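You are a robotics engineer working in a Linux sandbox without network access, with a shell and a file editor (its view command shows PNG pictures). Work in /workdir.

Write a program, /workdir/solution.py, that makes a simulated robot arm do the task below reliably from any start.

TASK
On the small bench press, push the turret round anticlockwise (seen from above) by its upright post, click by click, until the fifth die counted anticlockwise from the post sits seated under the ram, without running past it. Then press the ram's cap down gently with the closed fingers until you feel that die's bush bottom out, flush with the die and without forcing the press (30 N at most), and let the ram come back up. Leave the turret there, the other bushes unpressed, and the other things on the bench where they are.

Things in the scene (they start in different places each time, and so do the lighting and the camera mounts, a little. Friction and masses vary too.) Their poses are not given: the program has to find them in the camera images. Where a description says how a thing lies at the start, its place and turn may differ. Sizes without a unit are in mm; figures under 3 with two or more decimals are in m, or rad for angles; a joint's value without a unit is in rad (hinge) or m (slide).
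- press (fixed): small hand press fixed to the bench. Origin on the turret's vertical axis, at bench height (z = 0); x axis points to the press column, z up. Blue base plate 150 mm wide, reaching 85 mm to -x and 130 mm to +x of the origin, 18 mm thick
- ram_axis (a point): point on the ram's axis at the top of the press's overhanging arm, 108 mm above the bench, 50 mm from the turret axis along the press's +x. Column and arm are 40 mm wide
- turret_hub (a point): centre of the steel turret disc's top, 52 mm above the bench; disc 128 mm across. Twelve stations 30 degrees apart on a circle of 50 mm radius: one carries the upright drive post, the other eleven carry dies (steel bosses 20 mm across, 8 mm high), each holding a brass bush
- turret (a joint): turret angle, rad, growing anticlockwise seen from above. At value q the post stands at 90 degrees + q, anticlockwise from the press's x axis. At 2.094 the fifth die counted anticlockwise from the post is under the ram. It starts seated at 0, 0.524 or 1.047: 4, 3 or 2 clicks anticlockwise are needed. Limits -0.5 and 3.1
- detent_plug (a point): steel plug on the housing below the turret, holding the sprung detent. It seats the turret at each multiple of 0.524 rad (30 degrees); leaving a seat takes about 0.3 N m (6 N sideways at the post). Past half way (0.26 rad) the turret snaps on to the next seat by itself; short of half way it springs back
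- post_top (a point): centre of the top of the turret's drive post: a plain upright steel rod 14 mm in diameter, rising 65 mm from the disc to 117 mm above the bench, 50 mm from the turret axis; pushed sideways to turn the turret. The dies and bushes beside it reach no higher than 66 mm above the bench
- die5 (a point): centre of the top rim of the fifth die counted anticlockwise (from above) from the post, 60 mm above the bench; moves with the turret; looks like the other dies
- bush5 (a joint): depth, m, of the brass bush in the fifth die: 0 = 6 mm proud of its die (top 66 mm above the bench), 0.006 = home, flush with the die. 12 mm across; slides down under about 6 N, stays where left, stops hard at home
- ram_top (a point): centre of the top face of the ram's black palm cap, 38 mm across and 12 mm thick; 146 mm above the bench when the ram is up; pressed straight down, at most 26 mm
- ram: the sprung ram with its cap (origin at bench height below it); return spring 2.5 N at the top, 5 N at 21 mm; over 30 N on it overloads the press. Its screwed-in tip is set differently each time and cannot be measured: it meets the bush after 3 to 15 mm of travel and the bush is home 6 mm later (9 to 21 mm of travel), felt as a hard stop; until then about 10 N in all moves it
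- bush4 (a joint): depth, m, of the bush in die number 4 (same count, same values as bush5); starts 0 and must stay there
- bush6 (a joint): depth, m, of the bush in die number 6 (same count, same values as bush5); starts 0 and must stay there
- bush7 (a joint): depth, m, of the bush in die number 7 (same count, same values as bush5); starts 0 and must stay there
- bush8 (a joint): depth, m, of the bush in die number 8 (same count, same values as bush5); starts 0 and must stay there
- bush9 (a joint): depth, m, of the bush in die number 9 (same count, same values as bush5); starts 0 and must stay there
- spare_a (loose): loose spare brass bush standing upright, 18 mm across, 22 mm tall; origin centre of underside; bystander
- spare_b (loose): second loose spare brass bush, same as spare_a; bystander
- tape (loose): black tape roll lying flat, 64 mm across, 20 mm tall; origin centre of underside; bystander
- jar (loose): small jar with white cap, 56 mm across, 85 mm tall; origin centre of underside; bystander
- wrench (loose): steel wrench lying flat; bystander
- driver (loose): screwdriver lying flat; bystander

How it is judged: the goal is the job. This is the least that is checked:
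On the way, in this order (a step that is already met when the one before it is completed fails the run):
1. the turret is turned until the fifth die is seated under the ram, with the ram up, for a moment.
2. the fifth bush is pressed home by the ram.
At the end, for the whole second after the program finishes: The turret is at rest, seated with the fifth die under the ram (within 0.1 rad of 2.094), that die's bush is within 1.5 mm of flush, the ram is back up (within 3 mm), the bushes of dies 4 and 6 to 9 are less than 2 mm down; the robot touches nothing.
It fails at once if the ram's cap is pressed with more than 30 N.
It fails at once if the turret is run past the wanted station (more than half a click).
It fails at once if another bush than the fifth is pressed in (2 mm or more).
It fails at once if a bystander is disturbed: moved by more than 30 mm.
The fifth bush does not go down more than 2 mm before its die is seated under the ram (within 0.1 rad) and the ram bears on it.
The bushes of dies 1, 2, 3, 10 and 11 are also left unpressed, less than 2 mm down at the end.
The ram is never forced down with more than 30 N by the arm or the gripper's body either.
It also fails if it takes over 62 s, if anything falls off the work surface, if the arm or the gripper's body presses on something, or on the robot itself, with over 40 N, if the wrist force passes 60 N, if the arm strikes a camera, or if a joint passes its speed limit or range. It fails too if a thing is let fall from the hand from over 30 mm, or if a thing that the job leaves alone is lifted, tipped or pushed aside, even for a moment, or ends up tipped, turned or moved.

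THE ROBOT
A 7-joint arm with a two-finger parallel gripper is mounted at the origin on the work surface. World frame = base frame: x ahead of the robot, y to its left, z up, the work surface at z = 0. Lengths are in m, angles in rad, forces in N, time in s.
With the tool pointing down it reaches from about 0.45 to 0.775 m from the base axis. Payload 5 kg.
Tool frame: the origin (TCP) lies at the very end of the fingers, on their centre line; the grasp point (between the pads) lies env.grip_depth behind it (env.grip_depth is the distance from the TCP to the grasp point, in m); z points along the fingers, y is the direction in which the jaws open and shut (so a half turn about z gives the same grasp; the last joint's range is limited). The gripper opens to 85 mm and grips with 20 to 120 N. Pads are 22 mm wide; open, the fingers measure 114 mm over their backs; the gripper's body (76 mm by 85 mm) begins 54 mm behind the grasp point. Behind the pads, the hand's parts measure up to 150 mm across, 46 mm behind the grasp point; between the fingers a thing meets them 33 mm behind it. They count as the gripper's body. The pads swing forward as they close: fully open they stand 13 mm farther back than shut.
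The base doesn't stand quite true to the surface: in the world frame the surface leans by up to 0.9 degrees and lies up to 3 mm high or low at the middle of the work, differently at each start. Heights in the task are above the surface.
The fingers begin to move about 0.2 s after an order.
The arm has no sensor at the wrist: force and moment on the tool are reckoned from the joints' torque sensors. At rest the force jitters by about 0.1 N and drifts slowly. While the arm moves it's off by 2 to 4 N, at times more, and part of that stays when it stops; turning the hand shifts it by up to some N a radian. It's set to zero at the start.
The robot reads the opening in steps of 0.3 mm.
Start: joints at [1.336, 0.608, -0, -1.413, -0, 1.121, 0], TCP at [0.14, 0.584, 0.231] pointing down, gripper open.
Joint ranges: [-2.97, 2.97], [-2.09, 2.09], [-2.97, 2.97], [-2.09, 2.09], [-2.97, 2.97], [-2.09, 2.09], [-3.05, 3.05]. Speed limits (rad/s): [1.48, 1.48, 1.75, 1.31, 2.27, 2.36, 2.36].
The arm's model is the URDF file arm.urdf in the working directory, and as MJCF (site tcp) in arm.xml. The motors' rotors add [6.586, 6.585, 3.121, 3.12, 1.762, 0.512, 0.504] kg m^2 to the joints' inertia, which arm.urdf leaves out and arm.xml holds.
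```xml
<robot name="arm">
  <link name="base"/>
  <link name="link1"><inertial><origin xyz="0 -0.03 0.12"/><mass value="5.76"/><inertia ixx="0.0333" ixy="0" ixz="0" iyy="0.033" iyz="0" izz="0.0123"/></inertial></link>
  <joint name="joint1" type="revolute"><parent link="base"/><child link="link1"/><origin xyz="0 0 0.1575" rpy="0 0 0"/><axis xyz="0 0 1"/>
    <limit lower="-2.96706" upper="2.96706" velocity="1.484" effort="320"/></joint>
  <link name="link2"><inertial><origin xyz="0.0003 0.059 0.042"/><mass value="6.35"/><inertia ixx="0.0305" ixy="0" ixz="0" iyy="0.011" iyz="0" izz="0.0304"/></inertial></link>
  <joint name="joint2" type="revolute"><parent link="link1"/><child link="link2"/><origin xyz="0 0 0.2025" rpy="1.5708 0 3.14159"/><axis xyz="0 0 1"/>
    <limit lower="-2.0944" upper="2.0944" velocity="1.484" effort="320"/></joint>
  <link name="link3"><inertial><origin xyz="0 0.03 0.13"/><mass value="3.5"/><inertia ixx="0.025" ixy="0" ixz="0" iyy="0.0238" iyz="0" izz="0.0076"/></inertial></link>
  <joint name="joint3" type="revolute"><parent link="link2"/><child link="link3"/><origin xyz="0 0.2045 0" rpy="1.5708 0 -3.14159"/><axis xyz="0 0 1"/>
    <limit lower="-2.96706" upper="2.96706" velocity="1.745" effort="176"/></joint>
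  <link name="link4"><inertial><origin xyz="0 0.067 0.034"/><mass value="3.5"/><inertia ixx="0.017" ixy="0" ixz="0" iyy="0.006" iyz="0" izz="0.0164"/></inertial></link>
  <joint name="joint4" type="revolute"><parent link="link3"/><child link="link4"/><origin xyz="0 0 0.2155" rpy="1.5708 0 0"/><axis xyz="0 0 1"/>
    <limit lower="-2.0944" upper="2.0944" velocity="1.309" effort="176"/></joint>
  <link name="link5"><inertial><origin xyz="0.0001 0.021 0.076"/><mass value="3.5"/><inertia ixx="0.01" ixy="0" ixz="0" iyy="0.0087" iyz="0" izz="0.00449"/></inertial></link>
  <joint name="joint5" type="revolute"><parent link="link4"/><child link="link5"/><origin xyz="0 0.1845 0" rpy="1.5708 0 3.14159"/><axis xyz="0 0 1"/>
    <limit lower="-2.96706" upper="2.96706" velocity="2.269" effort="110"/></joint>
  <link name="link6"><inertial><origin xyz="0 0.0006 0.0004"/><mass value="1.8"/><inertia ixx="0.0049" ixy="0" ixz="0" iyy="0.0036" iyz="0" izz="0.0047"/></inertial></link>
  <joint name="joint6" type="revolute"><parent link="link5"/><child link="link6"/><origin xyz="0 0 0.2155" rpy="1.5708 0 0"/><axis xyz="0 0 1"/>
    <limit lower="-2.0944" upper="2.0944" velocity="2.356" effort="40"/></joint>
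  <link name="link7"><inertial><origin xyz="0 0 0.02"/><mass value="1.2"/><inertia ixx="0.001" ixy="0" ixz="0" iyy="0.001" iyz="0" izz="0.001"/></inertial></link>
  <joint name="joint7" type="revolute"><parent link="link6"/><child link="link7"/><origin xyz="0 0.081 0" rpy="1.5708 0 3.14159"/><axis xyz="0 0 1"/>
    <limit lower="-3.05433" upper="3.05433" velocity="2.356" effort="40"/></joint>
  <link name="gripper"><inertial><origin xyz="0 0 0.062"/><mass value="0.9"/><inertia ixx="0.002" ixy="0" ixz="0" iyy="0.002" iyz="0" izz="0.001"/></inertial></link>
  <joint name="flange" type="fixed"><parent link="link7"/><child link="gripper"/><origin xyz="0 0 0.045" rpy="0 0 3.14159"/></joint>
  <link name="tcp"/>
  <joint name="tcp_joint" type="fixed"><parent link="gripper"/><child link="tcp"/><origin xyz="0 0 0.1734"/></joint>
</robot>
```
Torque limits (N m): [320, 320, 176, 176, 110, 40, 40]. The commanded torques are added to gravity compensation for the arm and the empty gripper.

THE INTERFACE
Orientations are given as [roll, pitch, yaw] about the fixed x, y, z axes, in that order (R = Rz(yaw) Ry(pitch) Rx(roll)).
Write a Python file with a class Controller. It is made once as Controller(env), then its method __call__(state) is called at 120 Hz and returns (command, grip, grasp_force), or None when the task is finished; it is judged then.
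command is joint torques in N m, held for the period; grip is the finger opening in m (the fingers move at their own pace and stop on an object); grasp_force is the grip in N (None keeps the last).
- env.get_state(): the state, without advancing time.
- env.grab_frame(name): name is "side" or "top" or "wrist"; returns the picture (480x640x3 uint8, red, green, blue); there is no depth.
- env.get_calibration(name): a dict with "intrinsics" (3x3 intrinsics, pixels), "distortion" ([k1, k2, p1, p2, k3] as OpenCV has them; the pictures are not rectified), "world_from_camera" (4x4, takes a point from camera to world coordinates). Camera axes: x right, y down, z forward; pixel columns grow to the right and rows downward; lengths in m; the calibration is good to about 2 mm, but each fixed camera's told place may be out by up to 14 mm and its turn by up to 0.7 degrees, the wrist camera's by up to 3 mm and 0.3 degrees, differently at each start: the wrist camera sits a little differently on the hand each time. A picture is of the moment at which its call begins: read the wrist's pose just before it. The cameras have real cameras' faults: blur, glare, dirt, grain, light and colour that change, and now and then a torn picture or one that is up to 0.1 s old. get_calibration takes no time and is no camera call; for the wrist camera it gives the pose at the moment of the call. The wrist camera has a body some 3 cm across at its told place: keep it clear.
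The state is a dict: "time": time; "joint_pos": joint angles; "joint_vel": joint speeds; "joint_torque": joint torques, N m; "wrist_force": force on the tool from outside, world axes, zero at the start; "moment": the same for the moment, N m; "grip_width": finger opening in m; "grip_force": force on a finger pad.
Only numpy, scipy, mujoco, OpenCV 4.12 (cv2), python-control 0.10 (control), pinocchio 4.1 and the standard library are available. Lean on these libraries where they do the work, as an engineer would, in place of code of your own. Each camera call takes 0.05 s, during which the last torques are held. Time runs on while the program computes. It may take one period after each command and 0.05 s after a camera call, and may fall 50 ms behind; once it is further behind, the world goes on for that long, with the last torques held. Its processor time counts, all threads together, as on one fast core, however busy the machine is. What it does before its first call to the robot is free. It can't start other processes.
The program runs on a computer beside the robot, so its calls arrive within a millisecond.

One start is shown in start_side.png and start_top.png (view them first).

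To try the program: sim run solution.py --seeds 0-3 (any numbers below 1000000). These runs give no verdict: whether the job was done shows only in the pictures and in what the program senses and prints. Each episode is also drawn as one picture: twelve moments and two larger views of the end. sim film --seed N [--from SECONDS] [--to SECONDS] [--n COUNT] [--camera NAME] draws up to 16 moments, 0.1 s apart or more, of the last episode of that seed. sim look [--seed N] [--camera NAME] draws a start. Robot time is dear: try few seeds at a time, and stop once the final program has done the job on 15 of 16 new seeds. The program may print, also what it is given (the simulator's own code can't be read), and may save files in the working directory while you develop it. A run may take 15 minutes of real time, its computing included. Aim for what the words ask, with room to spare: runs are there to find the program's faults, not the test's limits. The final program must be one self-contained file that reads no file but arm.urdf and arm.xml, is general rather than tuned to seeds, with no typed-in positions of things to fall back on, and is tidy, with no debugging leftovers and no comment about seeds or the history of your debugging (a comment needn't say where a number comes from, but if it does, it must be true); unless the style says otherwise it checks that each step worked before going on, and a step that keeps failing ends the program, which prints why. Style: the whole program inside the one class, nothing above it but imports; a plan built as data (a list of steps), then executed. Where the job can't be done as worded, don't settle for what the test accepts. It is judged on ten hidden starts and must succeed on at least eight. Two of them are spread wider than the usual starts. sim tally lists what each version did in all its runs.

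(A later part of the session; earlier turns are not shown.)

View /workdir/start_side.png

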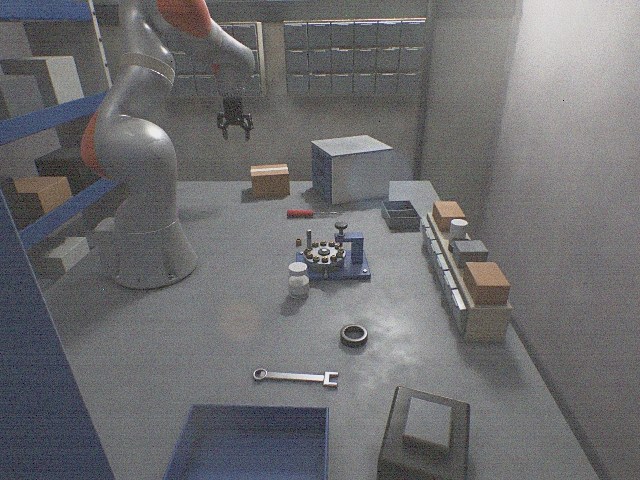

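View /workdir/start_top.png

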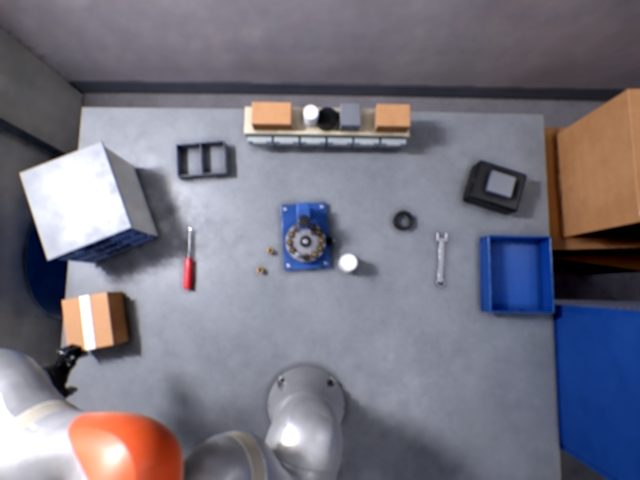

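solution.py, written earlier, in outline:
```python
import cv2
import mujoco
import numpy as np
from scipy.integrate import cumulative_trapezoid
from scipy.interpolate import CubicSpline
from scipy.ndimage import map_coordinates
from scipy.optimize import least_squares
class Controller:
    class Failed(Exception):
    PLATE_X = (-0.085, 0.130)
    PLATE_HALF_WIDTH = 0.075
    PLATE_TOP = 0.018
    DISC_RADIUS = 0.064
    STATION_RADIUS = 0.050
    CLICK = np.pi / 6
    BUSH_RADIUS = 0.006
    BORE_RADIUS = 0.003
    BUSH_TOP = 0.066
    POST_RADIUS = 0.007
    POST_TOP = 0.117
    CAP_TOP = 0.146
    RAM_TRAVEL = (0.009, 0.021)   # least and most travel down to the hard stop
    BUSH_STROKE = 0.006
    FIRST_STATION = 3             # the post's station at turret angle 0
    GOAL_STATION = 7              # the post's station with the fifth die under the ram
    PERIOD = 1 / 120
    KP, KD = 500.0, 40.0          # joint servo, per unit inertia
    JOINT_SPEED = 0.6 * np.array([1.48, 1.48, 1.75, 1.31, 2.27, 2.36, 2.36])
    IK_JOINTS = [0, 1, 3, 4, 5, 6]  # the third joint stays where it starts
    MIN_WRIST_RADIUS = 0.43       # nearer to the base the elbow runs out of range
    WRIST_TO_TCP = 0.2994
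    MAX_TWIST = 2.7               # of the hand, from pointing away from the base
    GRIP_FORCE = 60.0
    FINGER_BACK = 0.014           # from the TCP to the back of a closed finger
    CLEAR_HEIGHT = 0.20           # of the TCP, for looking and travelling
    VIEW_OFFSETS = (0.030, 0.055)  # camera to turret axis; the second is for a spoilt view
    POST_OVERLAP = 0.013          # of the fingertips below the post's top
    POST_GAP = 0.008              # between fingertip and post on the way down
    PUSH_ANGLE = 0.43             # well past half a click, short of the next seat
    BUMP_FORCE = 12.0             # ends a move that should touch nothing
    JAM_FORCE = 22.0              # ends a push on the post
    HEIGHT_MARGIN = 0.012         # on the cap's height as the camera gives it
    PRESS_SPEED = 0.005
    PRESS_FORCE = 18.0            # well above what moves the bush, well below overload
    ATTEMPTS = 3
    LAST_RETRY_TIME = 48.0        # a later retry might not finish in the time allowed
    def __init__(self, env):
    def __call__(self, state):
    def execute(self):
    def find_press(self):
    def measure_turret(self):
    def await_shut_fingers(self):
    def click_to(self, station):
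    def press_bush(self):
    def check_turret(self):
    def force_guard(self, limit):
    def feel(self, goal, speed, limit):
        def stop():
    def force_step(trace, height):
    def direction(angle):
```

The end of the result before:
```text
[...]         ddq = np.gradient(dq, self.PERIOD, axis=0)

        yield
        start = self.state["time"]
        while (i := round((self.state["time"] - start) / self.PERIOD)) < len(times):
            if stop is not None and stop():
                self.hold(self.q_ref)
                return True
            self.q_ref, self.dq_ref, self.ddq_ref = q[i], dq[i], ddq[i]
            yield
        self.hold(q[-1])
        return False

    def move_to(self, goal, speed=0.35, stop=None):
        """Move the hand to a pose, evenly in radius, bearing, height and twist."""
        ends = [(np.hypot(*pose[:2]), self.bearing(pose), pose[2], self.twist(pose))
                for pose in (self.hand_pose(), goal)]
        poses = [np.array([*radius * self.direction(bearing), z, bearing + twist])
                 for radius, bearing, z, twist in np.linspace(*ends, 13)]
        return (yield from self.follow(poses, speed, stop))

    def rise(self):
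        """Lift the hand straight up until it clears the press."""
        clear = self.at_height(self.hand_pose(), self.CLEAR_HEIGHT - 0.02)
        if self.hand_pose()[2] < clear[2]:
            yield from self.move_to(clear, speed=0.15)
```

```bash
cd /workdir; cat > dev/dry.py <<'E'
import sys,numpy as np,io,contextlib,itertools
sys.path.insert(0,'.')
from solution import Controller
class Env:
    def get_state(s): return dict(time=0,joint_pos=np.array([1.336,.608,0,-1.413,0,1.121,0]),wrist_force=np.zeros(3),grip_width=0)
    def get_calibration(s,n): T=np.eye(4); T[:3,3]=[.1769,.658,.3728]; return dict(world_from_camera=T)
class D(Controller):
    def photograph(s,c): return (0,0); yield
    def match_plate(s,*a): return s.P[:2]
    def fit_turret(s,*a): return s.P.copy(),s.n
    def wait(s,t): return; yield
    def feel(s,g,*a): yield from s.move_to(g); return np.array([[0,99.]])
    def force_step(s,*a): return 9
    def follow(s,poses,speed,stop=None):
        q=s.q_ref
        for p in poses[1:]: q=s.inverse(p,q)
        s.hold(q); s.n+=speed==.02
        return False; yield
bad=0;n=0
for x,y,h in itertools.product([.41,.47,.6,.7],[-.27,0,.27],np.radians([-70,-35,0,35,70])):
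    c=D(Env()); c.P=np.array([x,y,.066,h]); c.n=3; o=io.StringIO(); n+=1
    with contextlib.redirect_stdout(o): list(c.job)
    if not o.getvalue().startswith('Done'): print(x,y,round(h,2),o.getvalue().split('\n')[0])
print(n)
E
python3 dev/dry.py; sim run solution.py --seeds 2000-2003
```

```text
60
seed 2000: ran (35.57 s, 0.08 s of it while the program computed)
  peaks (forces smoothed over 0.04 s; joint_speed as a share of its limit): {'wrist_N': 17.89, 'joint_speed': 0.6}
  printed:
    Done: the fifth die is under the ram and its bush is home.
seed 2001: ran (36.43 s, 0.08 s of it while the program computed)
  peaks (forces smoothed over 0.04 s; joint_speed as a share of its limit): {'wrist_N': 16.1, 'joint_speed': 0.6}
  printed:
    Done: the fifth die is under the ram and its bush is home.
seed 2002: ran (32.38 s, 0.07 s of it while the program computed)
  peaks (forces smoothed over 0.04 s; joint_speed as a share of its limit): {'wrist_N': 18.33, 'joint_speed': 0.6}
  printed:
    Done: the fifth die is under the ram and its bush is home.
seed 2003: ran (32.99 s, 0.06 s of it while the program computed)
  peaks (forces smoothed over 0.04 s; joint_speed as a share of its limit): {'wrist_N': 18.86, 'joint_speed': 0.6}
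  printed:
    Done: the fifth die is under the ram and its bush is home.
seed 2000 drawn, picture: /workdir/pics/film_24_2000.png
seed 2001 drawn, picture: /workdir/pics/film_24_2001.png
seed 2002 drawn, picture: /workdir/pics/film_24_2002.png
seed 2003 drawn, picture: /workdir/pics/film_24_2003.png
4 run
```

```bash
cd /workdir; sim run solution.py --seeds 2004-2009 | grep -v printed
```

View /workdir/pics/film_24_2001.png

```text
seed 2004: ran (37.29 s, 0.1 s of it while the program computed)
  peaks (forces smoothed over 0.04 s; joint_speed as a share of its limit): {'wrist_N': 18.04, 'joint_speed': 0.6}
    Done: the fifth die is under the ram and its bush is home.
seed 2005: ran (42.35 s, 0.06 s of it while the program computed)
  peaks (forces smoothed over 0.04 s; joint_speed as a share of its limit): {'wrist_N': 16.08, 'joint_speed': 0.6}
    Done: the fifth die is under the ram and its bush is home.
seed 2006: ran (44.33 s, 0.07 s of it while the program computed)
  peaks (forces smoothed over 0.04 s; joint_speed as a share of its limit): {'wrist_N': 19.25, 'joint_speed': 0.6}
    Done: the fifth die is under the ram and its bush is home.
seed 2007: ran (41.76 s, 0.08 s of it while the program computed)
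  peaks (forces smoothed over 0.04 s; joint_speed as a share of its limit): {'wrist_N': 18.32, 'joint_speed': 0.6}
    Done: the fifth die is under the ram and its bush is home.
seed 2008: ran (43.63 s, 0.07 s of it while the program computed)
  peaks (forces smoothed over 0.04 s; joint_speed as a share of its limit): {'wrist_N': 17.88, 'joint_speed': 0.6}
    Done: the fifth die is under the ram and its bush is home.
seed 2009: ran (37.17 s, 0.05 s of it while the program computed)
  peaks (forces smoothed over 0.04 s; joint_speed as a share of its limit): {'wrist_N': 18.56, 'joint_speed': 0.6}
    Done: the fifth die is under the ram and its bush is home.
seed 2004 drawn, picture: /workdir/pics/film_30_2004.png
seed 2005 drawn, picture: /workdir/pics/film_30_2005.png
seed 2006 drawn, picture: /workdir/pics/film_30_2006.png
seed 2007 drawn, picture: /workdir/pics/film_30_2007.png
seed 2008 drawn, picture: /workdir/pics/film_30_2008.png
seed 2009 drawn, picture: /workdir/pics/film_30_2009.png
6 run
```

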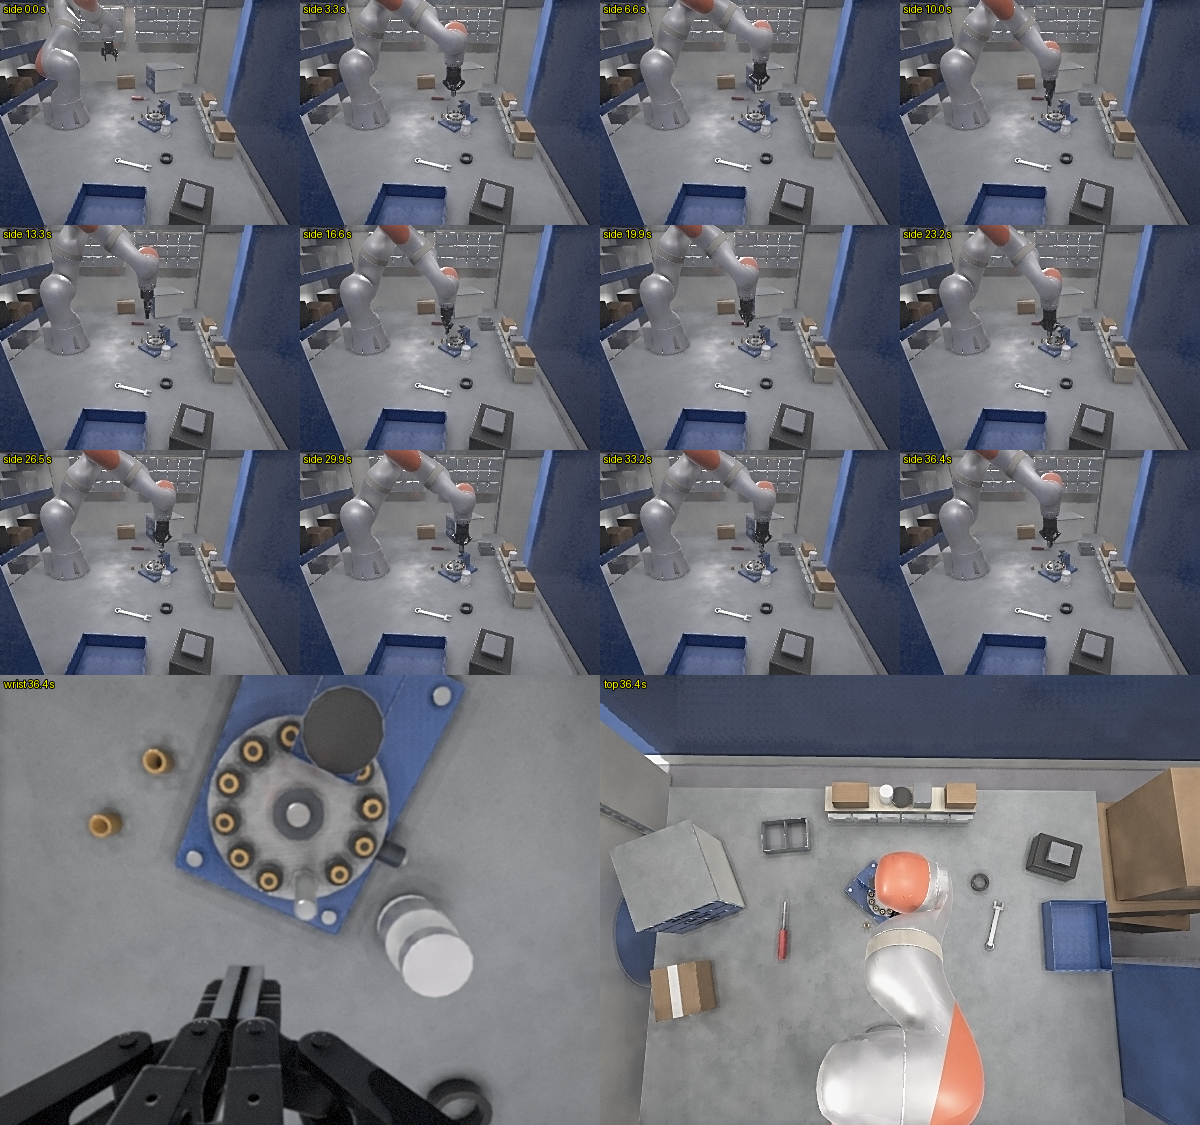

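```bash
cd /workdir; sim run solution.py --seeds 2010-2015 | grep -v -e printed -e drawn; sim tally; python3 -c "
import cv2,glob,numpy as np
T=[]
for s in range(2000,2016):
    i=cv2.imread(glob.glob(f'pics/film_*_{s}.png')[0])[675:1035,60:540].copy(); cv2.putText(i,str(s),(5,340),0,.7,(0,0,255),2); T.append(i)
cv2.imwrite('m.png',np.vstack([np.hstack(T[i:i+4]) for i in range(0,16,4)]))"
```

View /workdir/m.png

```text
seed 2010: ran (30.9 s)
  peaks (forces smoothed over 0.04 s; joint_speed as a share of its limit): {'wrist_N': 17.98, 'joint_speed': 0.6}
    Done: the fifth die is under the ram and its bush is home.
seed 2011: ran (37.42 s, 0.07 s of it while the program computed)
  peaks (forces smoothed over 0.04 s; joint_speed as a share of its limit): {'wrist_N': 16.35, 'joint_speed': 0.6}
    Done: the fifth die is under the ram and its bush is home.
seed 2012: ran (34.59 s, 0.07 s of it while the program computed)
  peaks (forces smoothed over 0.04 s; joint_speed as a share of its limit): {'wrist_N': 17.9, 'joint_speed': 0.6}
    Done: the fifth die is under the ram and its bush is home.
seed 2013: ran (33.03 s, 0.08 s of it while the program computed)
  peaks (forces smoothed over 0.04 s; joint_speed as a share of its limit): {'wrist_N': 18.42, 'joint_speed': 0.6}
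    Done: the fifth die is under the ram and its bush is home.
seed 2014: ran (31.67 s, 0.05 s of it while the program computed)
  peaks (forces smoothed over 0.04 s; joint_speed as a share of its limit): {'wrist_N': 16.13, 'joint_speed': 0.6}
    Done: the fifth die is under the ram and its bush is home.
seed 2015: ran (43.21 s, 0.08 s of it while the program computed)
  peaks (forces smoothed over 0.04 s; joint_speed as a share of its limit): {'wrist_N': 17.95, 'joint_speed': 0.6}
    Done: the fifth die is under the ram and its bush is home.
6 run
version 1, dev/p0.py: 1 runs, on seeds 1; peak wrist force 0 N, highest fall 0 mm, largest shift of a thing to be left alone 0 mm
version 2, dev/p1.py: 6 runs, on seeds 1-2,5-8; peak wrist force 0 N, highest fall 0 mm, largest shift of a thing to be left alone 0 mm
version 3, dev/p1.py: 5 runs, on seeds 2,5-8; peak wrist force 2 N, highest fall 0 mm, largest shift of a thing to be left alone 0 mm
version 4, dev/d.py: 1 runs, on seeds 7; peak wrist force 19 N, highest fall 0 mm, largest shift of a thing to be left alone 0 mm
version 5, dev/d.py: 1 runs, on seeds 116; peak wrist force 7 N, highest fall 0 mm, largest shift of a thing to be left alone 0 mm
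version 6, dev/d.py: 6 runs, on seeds 100,111,116,120,138,143; peak wrist force 19 N, highest fall 0 mm, largest shift of a thing to be left alone 0 mm
version 7, solution.py as it stands: 16 runs, on seeds 2000-2015; peak wrist force 19 N, highest fall 0 mm, largest shift of a thing to be left alone 0 mm
```

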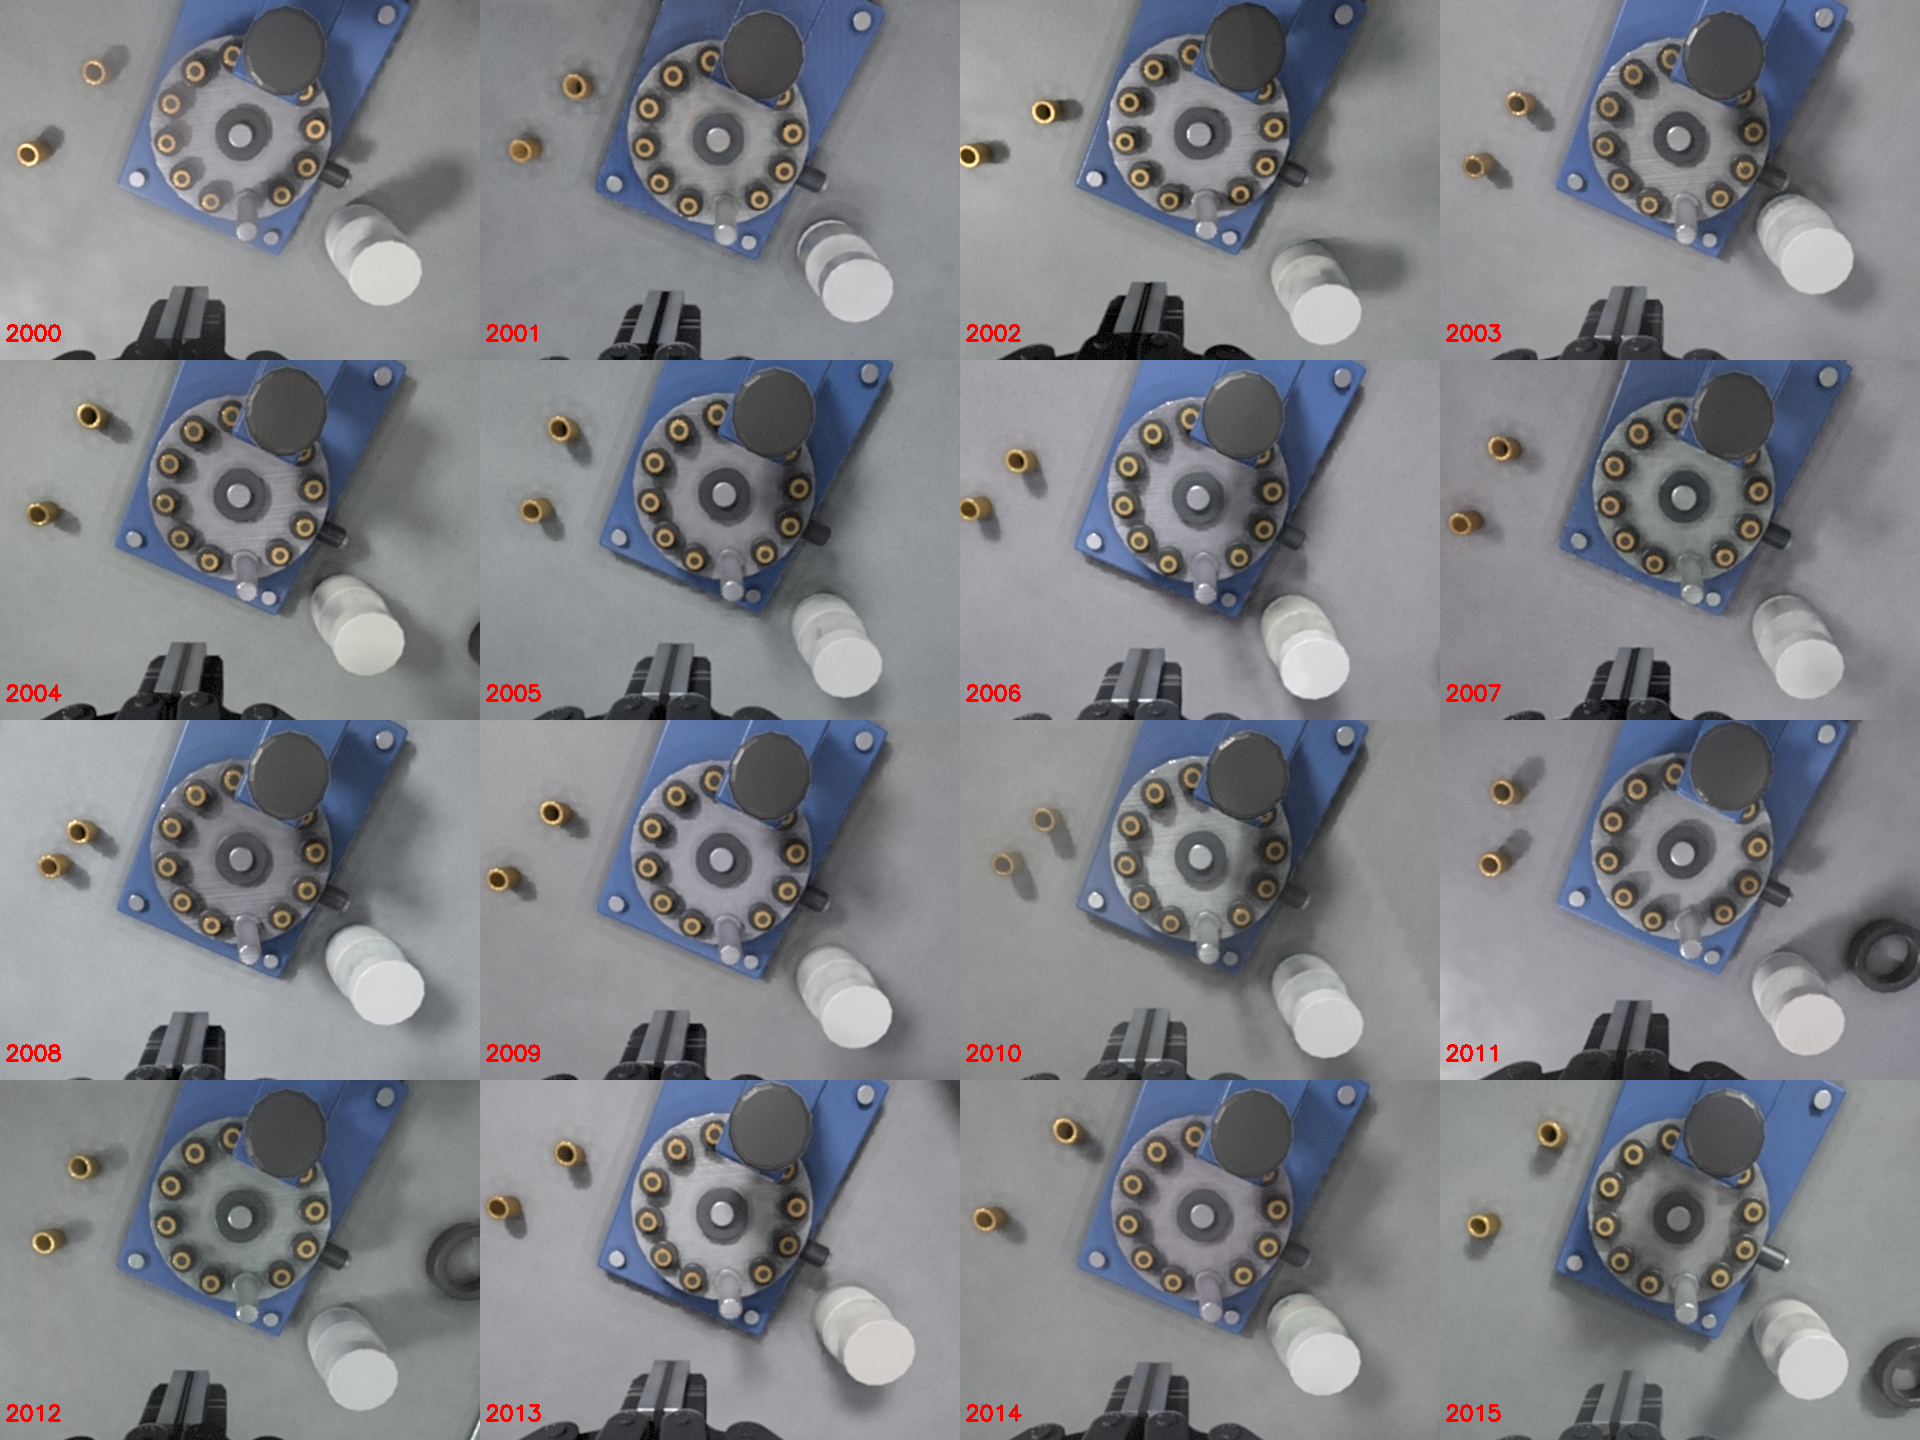

